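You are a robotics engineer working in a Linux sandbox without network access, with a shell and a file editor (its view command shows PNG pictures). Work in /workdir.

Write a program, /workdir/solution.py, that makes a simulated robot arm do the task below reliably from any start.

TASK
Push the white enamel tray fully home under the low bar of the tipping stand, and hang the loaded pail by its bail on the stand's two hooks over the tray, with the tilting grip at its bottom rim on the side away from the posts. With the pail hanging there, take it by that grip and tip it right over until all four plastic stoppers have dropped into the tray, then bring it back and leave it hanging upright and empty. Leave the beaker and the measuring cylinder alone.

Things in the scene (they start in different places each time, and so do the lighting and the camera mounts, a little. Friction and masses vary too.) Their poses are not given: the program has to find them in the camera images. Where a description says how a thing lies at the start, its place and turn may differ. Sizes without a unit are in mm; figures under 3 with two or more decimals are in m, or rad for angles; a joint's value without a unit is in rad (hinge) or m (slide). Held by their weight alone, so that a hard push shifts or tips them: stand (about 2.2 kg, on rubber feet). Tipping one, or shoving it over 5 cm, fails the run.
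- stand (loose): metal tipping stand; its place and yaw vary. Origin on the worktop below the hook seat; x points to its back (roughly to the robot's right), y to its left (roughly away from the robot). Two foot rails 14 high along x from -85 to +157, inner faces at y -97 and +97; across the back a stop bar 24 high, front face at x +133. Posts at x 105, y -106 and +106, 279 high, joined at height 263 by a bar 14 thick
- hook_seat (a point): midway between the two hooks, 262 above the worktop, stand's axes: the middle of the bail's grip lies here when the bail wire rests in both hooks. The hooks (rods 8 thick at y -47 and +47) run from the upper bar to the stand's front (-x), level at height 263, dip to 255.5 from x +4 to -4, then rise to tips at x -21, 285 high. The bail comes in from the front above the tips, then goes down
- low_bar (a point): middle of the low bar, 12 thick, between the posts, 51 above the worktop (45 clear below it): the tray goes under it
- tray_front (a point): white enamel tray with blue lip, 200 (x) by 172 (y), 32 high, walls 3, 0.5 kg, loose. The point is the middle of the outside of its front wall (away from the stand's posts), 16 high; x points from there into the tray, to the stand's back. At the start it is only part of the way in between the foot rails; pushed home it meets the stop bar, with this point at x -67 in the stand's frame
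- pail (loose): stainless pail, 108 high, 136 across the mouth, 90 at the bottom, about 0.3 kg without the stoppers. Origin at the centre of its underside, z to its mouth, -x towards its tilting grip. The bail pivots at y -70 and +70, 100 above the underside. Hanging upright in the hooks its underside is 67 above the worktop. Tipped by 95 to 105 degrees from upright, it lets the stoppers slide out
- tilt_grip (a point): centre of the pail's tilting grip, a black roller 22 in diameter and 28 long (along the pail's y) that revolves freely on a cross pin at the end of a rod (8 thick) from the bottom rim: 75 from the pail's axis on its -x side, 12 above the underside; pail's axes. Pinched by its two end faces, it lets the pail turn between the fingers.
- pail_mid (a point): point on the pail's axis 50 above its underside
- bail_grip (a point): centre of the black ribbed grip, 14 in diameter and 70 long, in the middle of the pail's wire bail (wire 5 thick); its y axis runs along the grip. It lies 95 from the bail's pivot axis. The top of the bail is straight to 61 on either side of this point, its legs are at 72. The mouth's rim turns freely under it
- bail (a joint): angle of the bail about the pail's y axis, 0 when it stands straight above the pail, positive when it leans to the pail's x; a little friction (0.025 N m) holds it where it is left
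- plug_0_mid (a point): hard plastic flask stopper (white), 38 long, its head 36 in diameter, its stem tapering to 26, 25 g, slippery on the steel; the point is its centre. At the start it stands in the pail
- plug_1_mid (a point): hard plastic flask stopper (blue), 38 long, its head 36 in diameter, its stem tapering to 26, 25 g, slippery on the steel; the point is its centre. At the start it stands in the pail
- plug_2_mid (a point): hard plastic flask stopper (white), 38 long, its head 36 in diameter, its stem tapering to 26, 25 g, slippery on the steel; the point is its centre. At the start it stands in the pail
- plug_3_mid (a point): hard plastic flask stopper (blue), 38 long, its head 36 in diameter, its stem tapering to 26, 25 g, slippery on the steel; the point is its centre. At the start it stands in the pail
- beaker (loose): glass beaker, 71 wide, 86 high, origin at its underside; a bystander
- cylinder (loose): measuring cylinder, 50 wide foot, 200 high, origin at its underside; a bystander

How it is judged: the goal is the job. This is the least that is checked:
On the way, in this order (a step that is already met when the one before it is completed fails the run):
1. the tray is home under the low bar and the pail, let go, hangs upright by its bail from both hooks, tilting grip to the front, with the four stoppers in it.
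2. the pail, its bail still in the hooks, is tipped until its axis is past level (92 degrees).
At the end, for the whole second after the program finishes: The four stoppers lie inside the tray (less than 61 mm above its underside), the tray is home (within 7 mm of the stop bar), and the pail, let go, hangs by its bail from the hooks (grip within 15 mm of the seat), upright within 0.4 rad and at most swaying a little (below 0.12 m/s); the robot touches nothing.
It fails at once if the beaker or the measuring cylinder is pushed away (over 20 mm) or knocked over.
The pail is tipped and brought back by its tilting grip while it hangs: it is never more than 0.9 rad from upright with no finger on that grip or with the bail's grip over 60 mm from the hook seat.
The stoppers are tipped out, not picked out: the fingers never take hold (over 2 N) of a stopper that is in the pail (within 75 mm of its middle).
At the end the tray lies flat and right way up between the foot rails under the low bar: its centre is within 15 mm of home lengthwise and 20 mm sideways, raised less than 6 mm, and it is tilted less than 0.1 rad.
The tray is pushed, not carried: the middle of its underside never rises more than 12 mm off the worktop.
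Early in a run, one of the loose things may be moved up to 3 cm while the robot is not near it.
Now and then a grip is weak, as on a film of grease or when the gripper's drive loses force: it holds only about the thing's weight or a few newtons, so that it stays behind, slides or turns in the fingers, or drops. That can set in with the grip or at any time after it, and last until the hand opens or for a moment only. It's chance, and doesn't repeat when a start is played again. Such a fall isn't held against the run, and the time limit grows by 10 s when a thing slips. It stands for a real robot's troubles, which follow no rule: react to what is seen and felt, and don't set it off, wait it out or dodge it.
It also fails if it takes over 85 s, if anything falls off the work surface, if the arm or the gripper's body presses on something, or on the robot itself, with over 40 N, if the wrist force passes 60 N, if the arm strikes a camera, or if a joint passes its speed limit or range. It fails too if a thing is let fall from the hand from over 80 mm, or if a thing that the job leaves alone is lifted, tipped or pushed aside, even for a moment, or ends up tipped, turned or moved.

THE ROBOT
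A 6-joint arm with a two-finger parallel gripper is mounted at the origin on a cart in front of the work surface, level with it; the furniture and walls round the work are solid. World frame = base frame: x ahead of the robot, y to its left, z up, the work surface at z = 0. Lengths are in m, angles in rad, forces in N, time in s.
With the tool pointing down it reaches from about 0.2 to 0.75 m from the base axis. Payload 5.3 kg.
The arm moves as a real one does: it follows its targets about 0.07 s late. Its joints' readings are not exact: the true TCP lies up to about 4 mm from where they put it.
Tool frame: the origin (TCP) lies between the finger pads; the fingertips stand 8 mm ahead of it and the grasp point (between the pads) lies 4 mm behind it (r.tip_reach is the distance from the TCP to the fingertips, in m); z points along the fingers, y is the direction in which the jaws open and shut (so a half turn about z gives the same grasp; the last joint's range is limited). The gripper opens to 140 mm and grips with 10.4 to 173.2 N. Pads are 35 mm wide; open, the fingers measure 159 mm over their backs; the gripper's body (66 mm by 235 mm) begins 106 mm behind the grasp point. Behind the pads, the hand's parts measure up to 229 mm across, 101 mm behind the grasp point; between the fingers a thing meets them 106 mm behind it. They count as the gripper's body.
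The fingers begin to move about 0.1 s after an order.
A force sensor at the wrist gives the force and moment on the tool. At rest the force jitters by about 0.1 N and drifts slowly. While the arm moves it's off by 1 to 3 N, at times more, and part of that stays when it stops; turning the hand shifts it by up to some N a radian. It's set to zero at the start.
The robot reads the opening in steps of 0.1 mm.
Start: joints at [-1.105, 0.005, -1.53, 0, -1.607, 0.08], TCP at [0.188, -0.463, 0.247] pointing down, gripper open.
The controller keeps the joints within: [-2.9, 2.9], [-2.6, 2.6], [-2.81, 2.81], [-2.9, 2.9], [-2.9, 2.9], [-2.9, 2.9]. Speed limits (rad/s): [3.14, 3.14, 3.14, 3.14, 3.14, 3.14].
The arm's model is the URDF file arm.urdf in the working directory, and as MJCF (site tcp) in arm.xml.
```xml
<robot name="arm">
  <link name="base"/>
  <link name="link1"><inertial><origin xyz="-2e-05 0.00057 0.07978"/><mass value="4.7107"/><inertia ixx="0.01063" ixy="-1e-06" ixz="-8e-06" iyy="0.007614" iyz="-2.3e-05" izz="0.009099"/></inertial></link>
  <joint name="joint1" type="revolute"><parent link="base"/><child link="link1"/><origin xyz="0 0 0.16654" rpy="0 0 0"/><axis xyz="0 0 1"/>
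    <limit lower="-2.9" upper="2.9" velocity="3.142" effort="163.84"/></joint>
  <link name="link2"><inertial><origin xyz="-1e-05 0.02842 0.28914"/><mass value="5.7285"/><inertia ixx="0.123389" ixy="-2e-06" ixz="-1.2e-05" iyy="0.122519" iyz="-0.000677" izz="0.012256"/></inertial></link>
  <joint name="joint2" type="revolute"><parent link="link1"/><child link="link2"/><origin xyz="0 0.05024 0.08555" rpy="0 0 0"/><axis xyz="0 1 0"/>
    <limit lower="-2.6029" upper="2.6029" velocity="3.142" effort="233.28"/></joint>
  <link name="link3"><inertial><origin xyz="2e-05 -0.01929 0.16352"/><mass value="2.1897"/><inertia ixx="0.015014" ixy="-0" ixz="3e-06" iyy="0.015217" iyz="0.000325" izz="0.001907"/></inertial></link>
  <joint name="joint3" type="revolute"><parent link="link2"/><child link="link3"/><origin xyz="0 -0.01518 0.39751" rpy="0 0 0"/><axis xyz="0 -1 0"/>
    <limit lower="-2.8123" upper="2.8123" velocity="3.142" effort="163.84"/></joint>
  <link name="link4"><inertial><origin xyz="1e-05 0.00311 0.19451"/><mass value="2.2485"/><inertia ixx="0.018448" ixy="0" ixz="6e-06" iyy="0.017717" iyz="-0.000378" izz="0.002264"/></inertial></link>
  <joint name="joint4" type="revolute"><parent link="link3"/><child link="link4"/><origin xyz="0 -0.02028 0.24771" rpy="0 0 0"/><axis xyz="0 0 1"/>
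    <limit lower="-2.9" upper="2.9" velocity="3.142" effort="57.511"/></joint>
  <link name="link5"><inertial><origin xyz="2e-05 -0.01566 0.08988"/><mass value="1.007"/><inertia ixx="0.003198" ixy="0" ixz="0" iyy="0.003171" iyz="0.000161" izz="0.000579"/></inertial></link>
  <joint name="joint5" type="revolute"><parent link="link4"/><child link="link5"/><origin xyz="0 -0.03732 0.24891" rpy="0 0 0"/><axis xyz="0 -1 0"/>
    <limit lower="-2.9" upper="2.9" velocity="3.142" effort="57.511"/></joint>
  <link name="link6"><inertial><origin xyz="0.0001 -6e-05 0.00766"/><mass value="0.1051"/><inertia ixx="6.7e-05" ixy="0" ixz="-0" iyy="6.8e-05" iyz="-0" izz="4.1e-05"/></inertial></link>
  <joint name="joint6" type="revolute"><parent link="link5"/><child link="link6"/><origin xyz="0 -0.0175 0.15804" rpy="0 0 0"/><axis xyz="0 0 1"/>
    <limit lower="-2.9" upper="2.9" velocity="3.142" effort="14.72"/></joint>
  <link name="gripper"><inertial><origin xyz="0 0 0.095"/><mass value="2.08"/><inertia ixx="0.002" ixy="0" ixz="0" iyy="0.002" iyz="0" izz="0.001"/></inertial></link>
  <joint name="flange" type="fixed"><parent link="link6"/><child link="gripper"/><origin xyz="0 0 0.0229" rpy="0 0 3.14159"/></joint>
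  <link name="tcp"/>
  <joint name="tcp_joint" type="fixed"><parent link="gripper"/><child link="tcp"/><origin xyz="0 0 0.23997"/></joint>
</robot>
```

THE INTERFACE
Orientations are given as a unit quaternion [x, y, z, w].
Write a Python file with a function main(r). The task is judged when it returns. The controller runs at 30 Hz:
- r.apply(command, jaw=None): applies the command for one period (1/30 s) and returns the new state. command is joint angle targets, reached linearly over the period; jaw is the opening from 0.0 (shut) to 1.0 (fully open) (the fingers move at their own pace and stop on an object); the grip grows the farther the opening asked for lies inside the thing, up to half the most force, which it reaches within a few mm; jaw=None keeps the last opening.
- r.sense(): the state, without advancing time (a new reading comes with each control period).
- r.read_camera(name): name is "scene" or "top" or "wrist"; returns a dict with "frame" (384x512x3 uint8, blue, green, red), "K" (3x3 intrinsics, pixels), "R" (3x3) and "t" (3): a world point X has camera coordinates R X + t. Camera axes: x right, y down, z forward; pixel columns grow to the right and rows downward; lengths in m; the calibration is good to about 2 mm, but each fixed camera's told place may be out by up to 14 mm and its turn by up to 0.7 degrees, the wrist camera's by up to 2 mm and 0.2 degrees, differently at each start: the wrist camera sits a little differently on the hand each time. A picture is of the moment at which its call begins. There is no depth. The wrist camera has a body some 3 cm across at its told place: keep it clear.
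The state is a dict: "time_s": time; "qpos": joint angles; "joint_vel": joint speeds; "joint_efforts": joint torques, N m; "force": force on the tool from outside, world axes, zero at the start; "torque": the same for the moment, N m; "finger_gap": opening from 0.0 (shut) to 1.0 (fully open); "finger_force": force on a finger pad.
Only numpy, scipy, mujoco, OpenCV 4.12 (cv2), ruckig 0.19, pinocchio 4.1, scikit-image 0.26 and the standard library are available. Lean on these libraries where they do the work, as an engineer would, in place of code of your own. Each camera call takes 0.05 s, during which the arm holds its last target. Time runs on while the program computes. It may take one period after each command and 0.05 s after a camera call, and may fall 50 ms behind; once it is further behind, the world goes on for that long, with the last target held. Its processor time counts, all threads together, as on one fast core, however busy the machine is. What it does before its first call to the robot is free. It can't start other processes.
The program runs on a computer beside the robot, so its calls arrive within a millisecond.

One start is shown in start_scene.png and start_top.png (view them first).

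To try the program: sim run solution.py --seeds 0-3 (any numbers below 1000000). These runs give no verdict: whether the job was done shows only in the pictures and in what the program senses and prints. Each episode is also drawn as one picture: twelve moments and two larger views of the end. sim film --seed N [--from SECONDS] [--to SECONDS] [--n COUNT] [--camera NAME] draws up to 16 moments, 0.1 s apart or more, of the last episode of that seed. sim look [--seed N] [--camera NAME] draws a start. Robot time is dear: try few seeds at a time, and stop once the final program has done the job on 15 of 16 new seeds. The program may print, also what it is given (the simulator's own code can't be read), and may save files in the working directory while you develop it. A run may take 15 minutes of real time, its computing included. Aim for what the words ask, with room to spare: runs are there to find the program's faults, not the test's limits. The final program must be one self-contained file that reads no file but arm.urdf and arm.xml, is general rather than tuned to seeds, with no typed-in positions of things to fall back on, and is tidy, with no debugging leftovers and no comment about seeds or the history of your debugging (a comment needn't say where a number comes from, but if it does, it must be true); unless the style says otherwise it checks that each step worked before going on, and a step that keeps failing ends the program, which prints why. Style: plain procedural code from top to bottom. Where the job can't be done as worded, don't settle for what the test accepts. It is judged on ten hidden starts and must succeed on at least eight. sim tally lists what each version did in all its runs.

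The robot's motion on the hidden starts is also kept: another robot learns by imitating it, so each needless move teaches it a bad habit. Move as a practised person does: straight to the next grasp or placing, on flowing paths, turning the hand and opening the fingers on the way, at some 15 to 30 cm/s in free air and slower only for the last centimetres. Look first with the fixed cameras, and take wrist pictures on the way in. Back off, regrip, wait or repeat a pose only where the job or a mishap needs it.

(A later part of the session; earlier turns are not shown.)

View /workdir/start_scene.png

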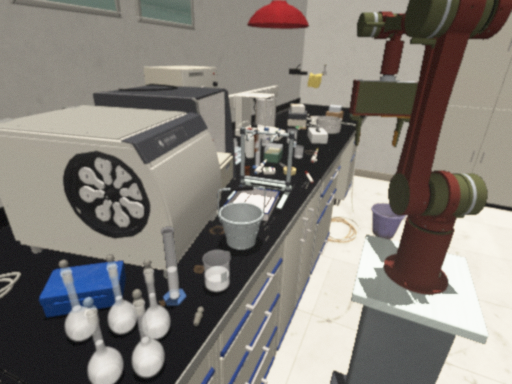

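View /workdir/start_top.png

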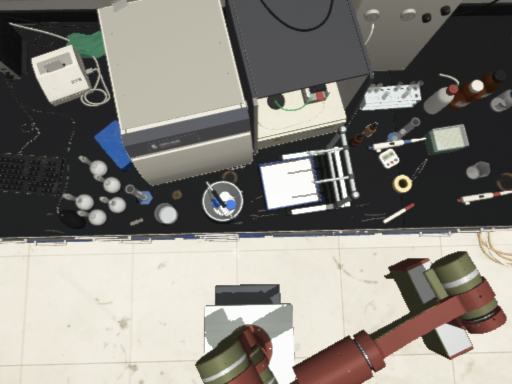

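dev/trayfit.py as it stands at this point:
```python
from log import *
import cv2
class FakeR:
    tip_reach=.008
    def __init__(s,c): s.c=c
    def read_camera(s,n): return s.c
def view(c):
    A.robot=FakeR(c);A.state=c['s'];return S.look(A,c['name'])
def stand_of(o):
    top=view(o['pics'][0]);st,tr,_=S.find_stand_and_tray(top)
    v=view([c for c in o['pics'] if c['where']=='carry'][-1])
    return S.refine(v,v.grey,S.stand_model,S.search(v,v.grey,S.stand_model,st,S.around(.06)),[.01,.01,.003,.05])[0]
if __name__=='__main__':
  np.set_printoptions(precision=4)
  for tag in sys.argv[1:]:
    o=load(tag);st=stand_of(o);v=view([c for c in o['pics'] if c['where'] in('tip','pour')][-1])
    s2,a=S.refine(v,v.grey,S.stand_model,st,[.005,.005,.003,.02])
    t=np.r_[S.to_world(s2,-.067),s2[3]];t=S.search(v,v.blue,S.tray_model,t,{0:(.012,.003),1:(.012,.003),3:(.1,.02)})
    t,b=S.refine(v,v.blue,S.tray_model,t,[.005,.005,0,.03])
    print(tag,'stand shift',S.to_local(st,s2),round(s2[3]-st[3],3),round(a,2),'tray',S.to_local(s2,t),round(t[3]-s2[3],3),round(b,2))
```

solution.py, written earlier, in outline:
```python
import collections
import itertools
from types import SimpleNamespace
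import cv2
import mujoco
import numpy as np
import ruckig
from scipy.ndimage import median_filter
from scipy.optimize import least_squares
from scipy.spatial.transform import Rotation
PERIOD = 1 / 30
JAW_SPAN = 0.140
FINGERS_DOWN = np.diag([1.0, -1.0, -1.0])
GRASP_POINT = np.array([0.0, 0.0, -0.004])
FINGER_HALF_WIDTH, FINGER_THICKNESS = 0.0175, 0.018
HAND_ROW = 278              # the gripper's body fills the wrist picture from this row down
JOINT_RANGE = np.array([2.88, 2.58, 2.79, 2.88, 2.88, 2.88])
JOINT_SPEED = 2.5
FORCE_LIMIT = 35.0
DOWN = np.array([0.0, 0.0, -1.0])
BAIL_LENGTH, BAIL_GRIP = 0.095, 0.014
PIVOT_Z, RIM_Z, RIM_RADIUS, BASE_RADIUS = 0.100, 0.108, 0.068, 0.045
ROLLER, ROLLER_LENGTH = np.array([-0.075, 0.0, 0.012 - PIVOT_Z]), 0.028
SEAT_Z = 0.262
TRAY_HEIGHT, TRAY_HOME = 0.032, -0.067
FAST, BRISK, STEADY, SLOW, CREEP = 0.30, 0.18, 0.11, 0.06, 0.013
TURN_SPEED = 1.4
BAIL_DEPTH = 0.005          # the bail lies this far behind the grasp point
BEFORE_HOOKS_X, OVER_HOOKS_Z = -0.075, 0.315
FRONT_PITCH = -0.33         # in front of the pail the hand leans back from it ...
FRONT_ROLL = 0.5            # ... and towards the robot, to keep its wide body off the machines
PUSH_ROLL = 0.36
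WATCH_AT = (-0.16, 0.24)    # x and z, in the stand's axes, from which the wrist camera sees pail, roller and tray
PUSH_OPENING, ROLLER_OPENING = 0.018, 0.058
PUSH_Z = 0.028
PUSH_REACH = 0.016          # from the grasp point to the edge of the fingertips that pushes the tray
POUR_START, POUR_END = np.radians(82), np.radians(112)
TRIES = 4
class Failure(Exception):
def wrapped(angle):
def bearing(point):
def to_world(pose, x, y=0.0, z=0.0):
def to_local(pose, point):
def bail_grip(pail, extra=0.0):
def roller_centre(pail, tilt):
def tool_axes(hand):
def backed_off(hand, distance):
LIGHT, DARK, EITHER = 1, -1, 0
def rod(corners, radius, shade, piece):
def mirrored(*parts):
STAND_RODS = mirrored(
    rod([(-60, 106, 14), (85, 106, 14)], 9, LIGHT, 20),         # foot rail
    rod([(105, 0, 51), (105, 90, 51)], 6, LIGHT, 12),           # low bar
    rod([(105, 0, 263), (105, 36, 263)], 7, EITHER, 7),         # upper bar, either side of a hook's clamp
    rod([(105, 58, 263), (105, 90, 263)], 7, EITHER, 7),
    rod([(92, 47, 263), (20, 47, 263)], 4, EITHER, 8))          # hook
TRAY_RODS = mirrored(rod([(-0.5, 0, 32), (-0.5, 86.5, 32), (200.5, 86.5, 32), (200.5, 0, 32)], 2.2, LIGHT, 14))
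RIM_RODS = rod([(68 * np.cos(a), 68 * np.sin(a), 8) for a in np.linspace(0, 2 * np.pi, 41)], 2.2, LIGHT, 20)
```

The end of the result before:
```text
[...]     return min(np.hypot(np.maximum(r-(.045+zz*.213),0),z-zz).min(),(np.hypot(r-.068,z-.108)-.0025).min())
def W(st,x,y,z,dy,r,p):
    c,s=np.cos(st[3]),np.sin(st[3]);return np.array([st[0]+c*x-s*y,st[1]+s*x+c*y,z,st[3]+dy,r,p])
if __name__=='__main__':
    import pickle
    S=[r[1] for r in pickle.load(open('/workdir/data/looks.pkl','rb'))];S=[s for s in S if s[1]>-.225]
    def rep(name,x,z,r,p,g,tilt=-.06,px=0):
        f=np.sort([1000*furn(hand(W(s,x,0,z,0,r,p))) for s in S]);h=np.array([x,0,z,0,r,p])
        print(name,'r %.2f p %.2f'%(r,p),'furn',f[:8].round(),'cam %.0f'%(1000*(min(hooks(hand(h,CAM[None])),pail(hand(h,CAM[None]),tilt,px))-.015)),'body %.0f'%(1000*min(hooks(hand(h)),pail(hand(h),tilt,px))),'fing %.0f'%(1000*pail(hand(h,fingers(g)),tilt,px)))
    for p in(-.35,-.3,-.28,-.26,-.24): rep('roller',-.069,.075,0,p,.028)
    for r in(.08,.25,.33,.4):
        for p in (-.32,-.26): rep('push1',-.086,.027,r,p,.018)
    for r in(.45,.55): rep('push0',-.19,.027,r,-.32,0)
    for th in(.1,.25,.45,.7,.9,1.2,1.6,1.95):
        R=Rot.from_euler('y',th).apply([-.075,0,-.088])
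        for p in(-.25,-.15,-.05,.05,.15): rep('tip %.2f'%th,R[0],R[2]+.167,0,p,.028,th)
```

```bash
cd /workdir/dev && cat > jam.py <<'E'
from trayfit import *
np.set_printoptions(precision=4)
for tag in sys.argv[1:]:
    o=load(tag);st=stand_of(o)
    top=view(o['pics'][0]);s0,t0,_=S.find_stand_and_tray(top)
    cs=[c for c in o['pics'] if c['where']=='come_round']
    if not cs: continue
    v=view(cs[-1]);t=np.r_[S.to_world(st,*S.to_local(s0,t0)),t0[3]]
    t=S.search(v,v.blue,S.tray_model,t,S.around(.036));t,b=S.refine(v,v.blue,S.tray_model,t,[.01,.01,0,.05])
    print(tag,'stand',st,'top tray',S.to_local(s0,t0),round(t0[3]-s0[3],3),'wrist tray',S.to_local(st,t),round(t[3]-st[3],3))
    L=[l for l in o['log'] if l['where'].startswith('push_tray/feel')]
    from scipy.spatial.transform import Rotation as Ro
    for l in L:
        f=Ro.from_euler('z',-st[3]).apply(l['force'])
        if f[0]<-9: print('   first big',round(l['time_s'],2),S.to_local(st,gp(l['qpos'])),f.round(1));break
E
python3 jam.py 22068945887 22068949359 22123932659 21915142680 21915142957 21915153654 21915615538 21465183200 21429395936 21395642397 20965521413; cd ..; sim film --seed 32 --from 10 --to 16 --n 8 --camera top
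```

```text
22068945887 stand [ 0.5643 -0.2076  0.0021 -1.3486] top tray [-0.1376  0.0036  0.    ] 0.008 wrist tray [-0.1351  0.0088  0.    ] -0.011
   first big 12.06 [-0.12    0.0022  0.0296] [-11.6  -7.7   5.3]
22068949359 stand [ 0.5649 -0.22    0.0026 -1.2725] top tray [-0.1319  0.0057  0.    ] -0.026 wrist tray [-0.1317  0.0111  0.    ] -0.035
   first big 15.64 [-0.1154  0.0021  0.0288] [-38.7 -10.5  19. ]
22123932659 stand [ 0.5695 -0.2866  0.0018 -1.3762] top tray [-0.1407 -0.002   0.    ] -0.007 wrist tray [-0.1364 -0.0001  0.    ] -0.007
   first big 13.62 [-0.0853  0.0001  0.0284] [-9.5  0.3  3.9]
21915142680 stand [ 0.5886 -0.1742  0.0021 -1.2704] top tray [-0.1364  0.0024  0.    ] -0.008 wrist tray [-0.1324  0.0063  0.    ] -0.0
   first big 13.78 [-0.0838 -0.0002  0.0279] [-10.    0.5   6.8]
21915142957 stand [ 0.6007 -0.1875 -0.0003 -1.3955] top tray [-0.1478  0.0027  0.    ] 0.004 wrist tray [-0.1445  0.0072  0.    ] 0.011
   first big 12.65 [-0.0839 -0.0003  0.0279] [-10.    1.8   3.2]
21915153654 stand [ 0.5828 -0.1917  0.0004 -1.3569] top tray [-0.1453 -0.0021  0.    ] -0.004 wrist tray [-0.1397  0.0026  0.    ] 0.0
   first big 13.95 [-0.0841 -0.0002  0.0278] [-12.    2.6   3.6]
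21915615538 stand [ 0.5935 -0.1868  0.002  -1.3595] top tray [-0.1341 -0.0028  0.    ] 0.007 wrist tray [-0.1291  0.0007  0.    ] 0.008
   first big 14.98 [-0.0823 -0.0007  0.0278] [-15.3   1.5   6. ]
21465183200 stand [ 0.5909 -0.257   0.0022 -1.2499] top tray [-0.1313 -0.0074  0.    ] 0.023 wrist tray [-0.1301 -0.0046  0.    ] 0.027
   first big 14.43 [-0.0848 -0.0049  0.0281] [-14.1   0.6   9. ]
21429395936 stand [ 0.5829 -0.1916  0.0005 -1.3575] top tray [-0.1453 -0.0021  0.    ] -0.004 wrist tray [-0.1396  0.0024  0.    ] 0.001
   first big 13.93 [-0.084   0.0011  0.028 ] [-11.2   2.4   4.2]
21395642397 stand [ 0.6006 -0.1868  0.001  -1.394 ] top tray [-0.1478  0.0027  0.    ] 0.004 wrist tray [-0.1346  0.0074  0.    ] 0.01
   first big 12.69 [-0.0827  0.0046  0.0278] [-10.1   2.    4.3]
20965521413 stand [ 0.6006 -0.1868  0.001  -1.3947] top tray [-0.1478  0.0027  0.    ] 0.004 wrist tray [-0.1435  0.0072  0.    ] 0.011
picture: /workdir/pics/part_3_32.png
```

View /workdir/pics/part_3_32.png

```bash
cd /workdir/dev && cat > ov.py <<'E'
from trayfit import *
ims=[]
for tag in sys.argv[1:]:
    o=load(tag);st=stand_of(o)
    for w in ('carry','come_round','pour'):
        cs=[c for c in o['pics'] if c['where']==w]
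        if not cs: continue
        c=cs[-1];v=view(c);im=cv2.resize(c['frame'],None,fx=2,fy=2,interpolation=cv2.INTER_CUBIC)
        for a,b in [((-.085,.097,.014),(.157,.097,.014)),((-.085,-.097,.014),(.157,-.097,.014)),((.105,.106,0),(.105,.106,.279)),((.105,-.106,0),(.105,-.106,.279))]:
            p=S.project(v,np.array([S.to_world(st,*a),S.to_world(st,*b)]))[0]*2+.5
            cv2.line(im,tuple(p[0].astype(int)),tuple(p[1].astype(int)),(0,0,255),1)
        ims.append(im[:600])
cv2.imwrite('/tmp/a.png',tile(ims,2))
E
python3 ov.py 22068945887 21915615538
```

View /tmp/a.png

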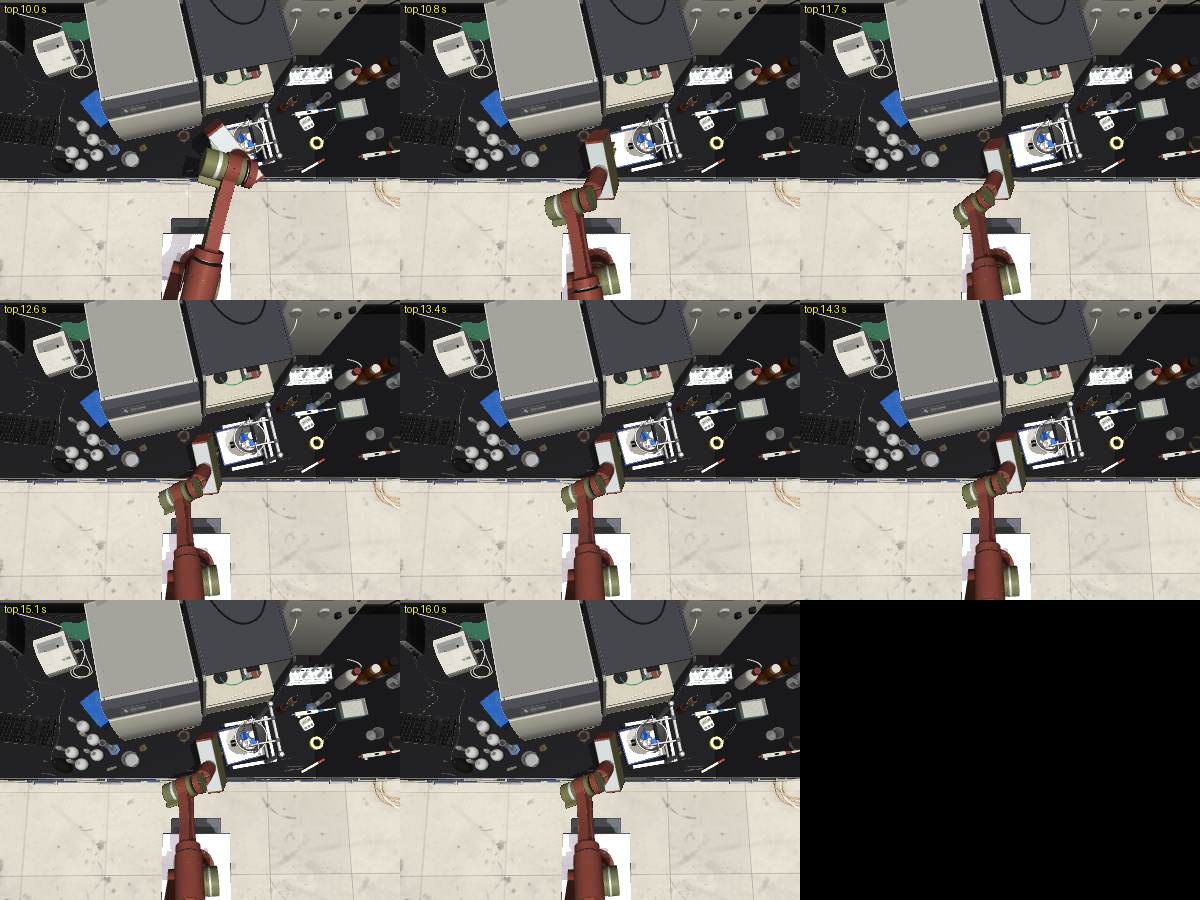

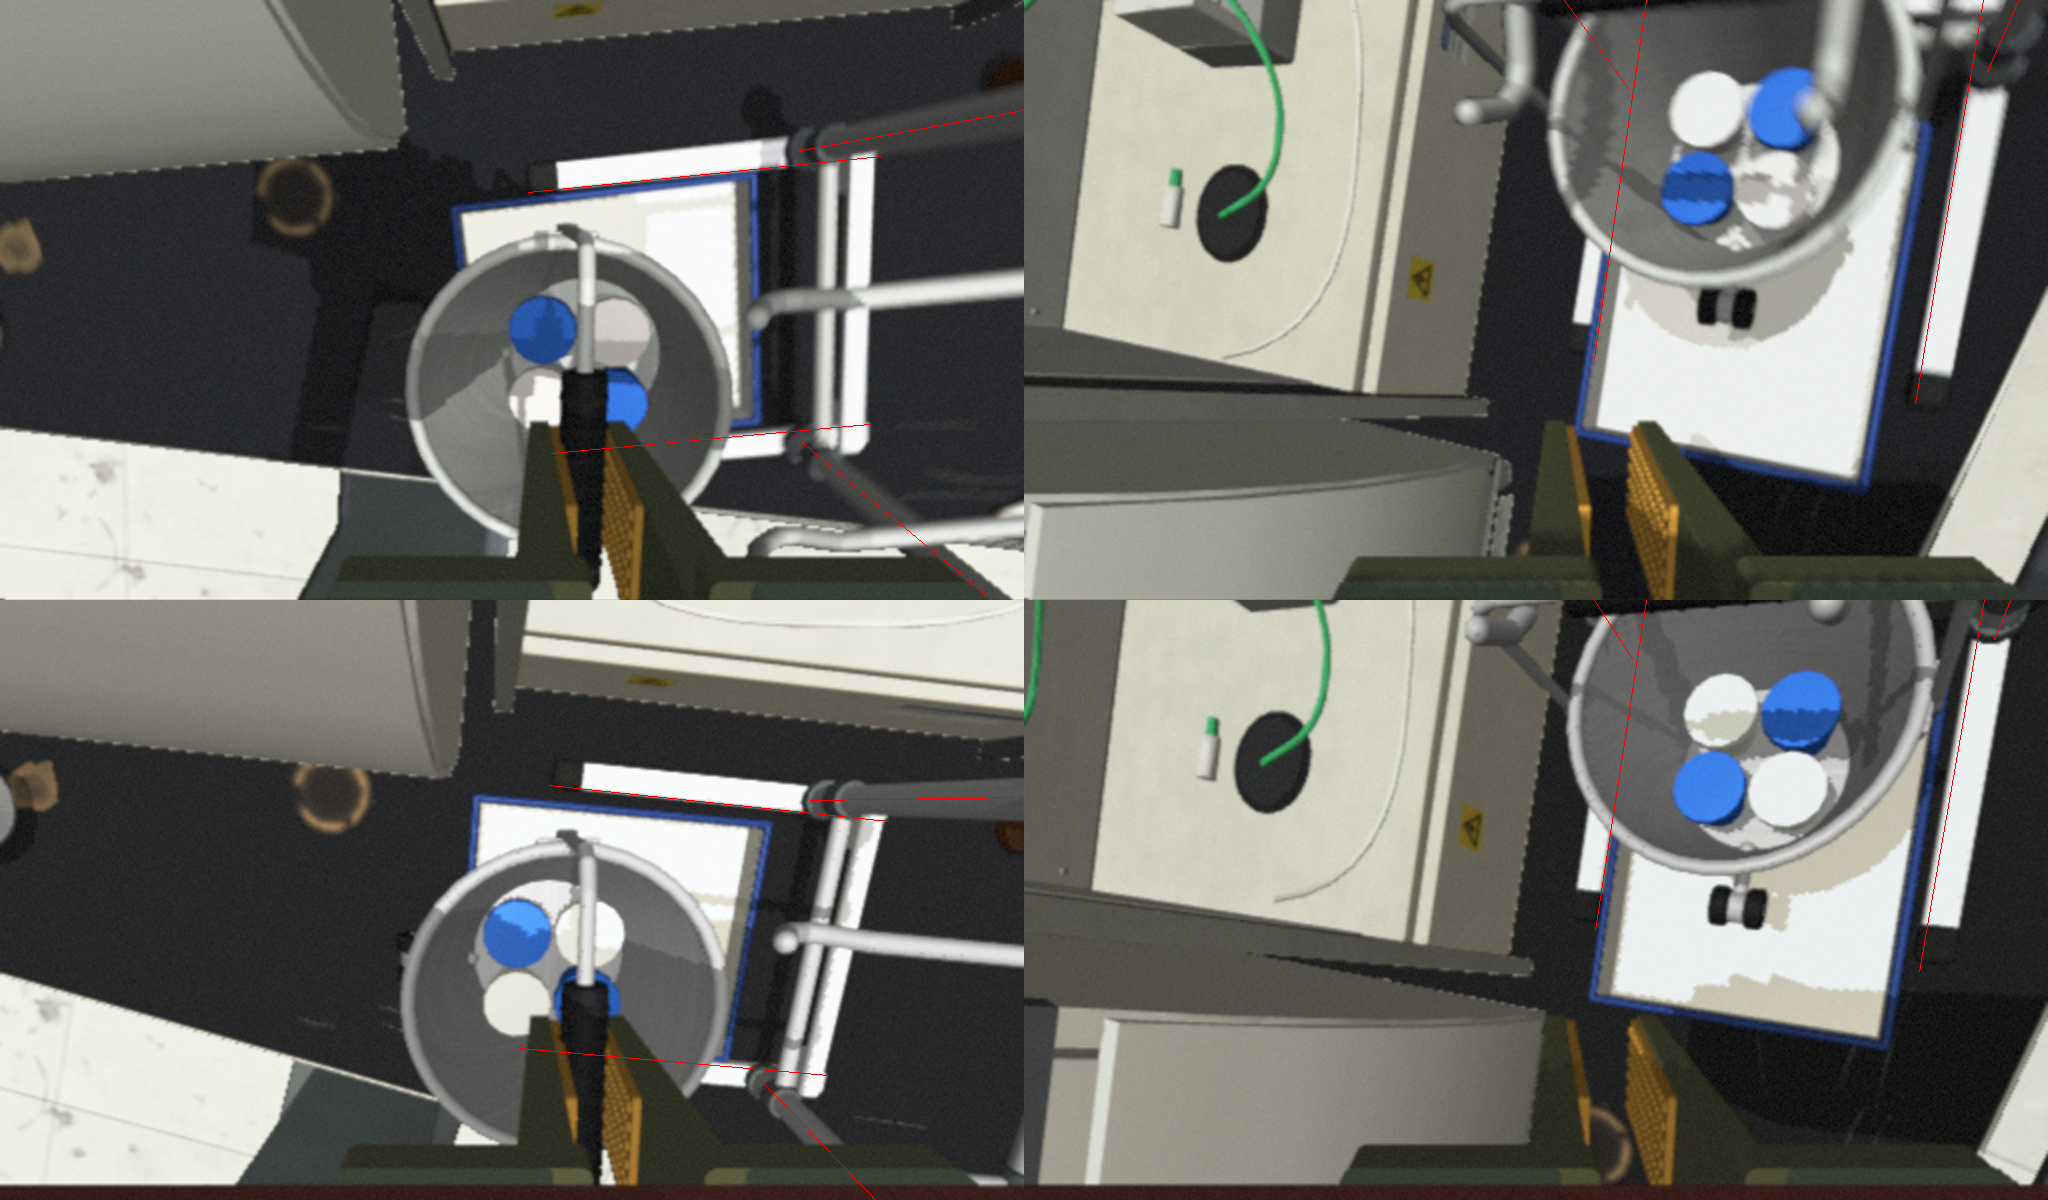

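```bash
cd /workdir/dev && python3 trayfit.py 22123932659 21915142680 21915142957 21915153654 21465183200 21429395936 21395642397 2>&1 | tail; cat > rel.py <<'E'
from trayfit import *
np.set_printoptions(precision=4)
for tag in sys.argv[1:]:
    o=load(tag);st=stand_of(o)
    top=view(o['pics'][0]);s0,t0,_=S.find_stand_and_tray(top)
    print(tag,'top',S.to_local(s0,t0),round(t0[3]-s0[3],3))
    for w in('carry','come_round'):
        cs=[c for c in o['pics'] if c['where']==w]
        if not cs: continue
        v=view(cs[-1]);t=np.r_[S.to_world(st,*S.to_local(s0,t0)),t0[3]]
        t=S.search(v,v.blue,S.tray_model,t,S.around(.036));t,b=S.refine(v,v.blue,S.tray_model,t,[.01,.01,0,.05])
        s2,a=S.refine(v,v.grey,S.stand_model,st,[.005,.005,.001,.02])
        print('    ',w,'tray',S.to_local(st,t),round(t[3]-st[3],3),round(b,2),'stand here',S.to_local(st,s2),round(s2[3]-st[3],3),round(a,2),'rel',S.to_local(s2,t),round(t[3]-s2[3],3))
E
python3 rel.py 22068945887 22068949359 22123932659 21915142680 21915142957 21915153654 21915615538 21465183200
python3 - <<'E'
import pickle,numpy as np,sys
sys.path.insert(0,'/workdir');import solution as S
R=pickle.load(open('/workdir/data/looks.pkl','rb'))
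a=np.array([[*S.to_local(r[1],r[2])[:2],r[2][3]-r[1][3]] for r in R]);a=np.c_[a,a[:,1]+.2*a[:,2]]
print(np.percentile(a,[0,2,10,50,90,98,100],axis=0).round(4));print(np.corrcoef(a.T).round(2))
E
```

```bash
cd /workdir/dev && python3 - <<'E'
from trayfit import *
ims=[]
for tag in ['22123932659','21915142680','21915153654','21465183200']:
    o=load(tag);c=[c for c in o['pics'] if c['where']=='pour'][-1];ims.append(cv2.resize(c['frame'][:300],None,fx=2,fy=2,interpolation=cv2.INTER_CUBIC))
cv2.imwrite('/tmp/a.png',tile(ims,2))
E
```

View /tmp/a.png

```text
22123932659 stand shift [ 0.0119 -0.002   0.0011] 0.024 0.78 tray [-0.0765 -0.0032  0.    ] 0.005 0.45
21915142680 stand shift [0.0006 0.0039 0.0025] -0.005 0.58 tray [-0.0753  0.0019  0.    ] 0.011 0.16
21915142957 stand shift [0.0004 0.0037 0.003 ] 0.0 0.66 tray [-0.0754  0.0029  0.    ] 0.011 0.34
21915153654 stand shift [0.0003 0.0032 0.002 ] 0.002 0.61 tray [-0.0588 -0.0036  0.    ] 0.026 0.17
21465183200 stand shift [0.0004 0.002  0.0003] -0.0 0.48 tray [-0.0691 -0.0081  0.    ] 0.019 0.42
Traceback (most recent call last):
  File "/workdir/dev/trayfit.py", line 16, in <module>
    o=load(tag);st=stand_of(o);v=view([c for c in o['pics'] if c['where'] in('tip','pour')][-1])
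                                      ~~~~~~~~~~~~~~~~~~~~~~~~~~~~~~~~~~~~~~~~~~~~~~~~~~~~~^^^^
IndexError: list index out of range
22068945887 top [-0.1376  0.0036  0.    ] 0.008
     carry tray [-0.1354  0.0049  0.    ] 0.012 0.66 stand here [-0.     -0.      0.0001] 0.001 0.87 rel [-0.1354  0.0051 -0.0001] 0.01
     come_round tray [-0.1351  0.0088  0.    ] -0.011 0.61 stand here [0.0004 0.0014 0.    ] -0.019 0.34 rel [-0.1356  0.0048 -0.    ] 0.008
22068949359 top [-0.1319  0.0057  0.    ] -0.026
     carry tray [-0.1321  0.0069  0.    ] -0.019 0.72 stand here [-0.0002  0.      0.0001] -0.0 0.9 rel [-0.1319  0.0068 -0.0001] -0.019
     come_round tray [-0.1317  0.0111  0.    ] -0.035 0.62 stand here [-0.0054  0.003   0.0002] -0.011 0.28 rel [-0.1264  0.0067 -0.0002] -0.024
22123932659 top [-0.1407 -0.002   0.    ] -0.007
     carry tray [-0.1386 -0.0014  0.    ] 0.004 0.67 stand here [-0.0001  0.0001  0.0001] -0.001 0.87 rel [-0.1384 -0.0016 -0.0001] 0.004
     come_round tray [-0.1364 -0.0001  0.    ] -0.007 0.64 stand here [ 0.  0. -0.] -0.007 0.27 rel [-0.1364 -0.001   0.    ] -0.0
21915142680 top [-0.1364  0.0024  0.    ] -0.008
     carry tray [-0.1349  0.003   0.    ] 0.001 0.71 stand here [-0.0001 -0.      0.0001] -0.001 0.89 rel [-0.1348  0.0029 -0.0001] 0.001
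     come_round tray [-0.1324  0.0063  0.    ] -0.0 0.59 stand here [0.0003 0.0028 0.0004] -0.0 0.29 rel [-0.1328  0.0035 -0.0004] -0.0
21915142957 top [-0.1478  0.0027  0.    ] 0.004
     carry tray [-0.1473  0.0036  0.    ] 0.016 0.72 stand here [-0. -0.  0.] 0.0 0.84 rel [-0.1473  0.0037 -0.    ] 0.015
     come_round tray [-0.1445  0.0072  0.    ] 0.011 0.6 stand here [-0.0036  0.0025  0.0002] -0.001 0.3 rel [-0.1409  0.0045 -0.0002] 0.012
21915153654 top [-0.1453 -0.0021  0.    ] -0.004
     carry tray [-0.1424 -0.0013  0.    ] 0.004 0.7 stand here [-0.0001  0.      0.0001] 0.0 0.91 rel [-0.1424 -0.0014 -0.0001] 0.004
     come_round tray [-0.1397  0.0026  0.    ] 0.0 0.63 stand here [ 0.0004  0.0037 -0.    ] 0.001 0.29 rel [-0.1402 -0.0009  0.    ] -0.001
21915615538 top [-0.1341 -0.0028  0.    ] 0.007
     carry tray [-0.1341 -0.0016  0.    ] 0.008 0.72 stand here [-0.0001 -0.      0.0001] 0.0 0.89 rel [-0.1341 -0.0016 -0.0001] 0.008
     come_round tray [-0.1291  0.0007  0.    ] 0.008 0.6 stand here [ 0.0002  0.0025 -0.0004] 0.003 0.29 rel [-0.1293 -0.0014  0.0004] 0.005
21465183200 top [-0.1313 -0.0074  0.    ] 0.023
     carry tray [-0.1319 -0.0069  0.    ] 0.027 0.67 stand here [-0.0001  0.      0.0001] -0.0 0.91 rel [-0.1318 -0.0069 -0.0001] 0.027
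     come_round tray [-0.1301 -0.0046  0.    ] 0.027 0.64 stand here [-0.0019  0.002  -0.    ] -0.002 0.3 rel [-0.1281 -0.0069  0.    ] 0.029
[[-0.158  -0.0082 -0.0399 -0.0067]
 [-0.1571 -0.0074 -0.031  -0.0061]
 [-0.1545 -0.0055 -0.0237 -0.0047]
 [-0.14   -0.0008 -0.0011 -0.0009]
 [-0.1291  0.0049  0.0234  0.0038]
 [-0.1259  0.0075  0.0319  0.006 ]
 [-0.1249  0.0086  0.0394  0.0079]]
[[ 1.   -0.09 -0.04 -0.15]
 [-0.09  1.   -0.65  0.51]
 [-0.04 -0.65  1.    0.33]
 [-0.15  0.51  0.33  1.  ]]
```

```text
Traceback (most recent call last):
  File "<stdin>", line 4, in <module>
IndexError: list index out of range
```

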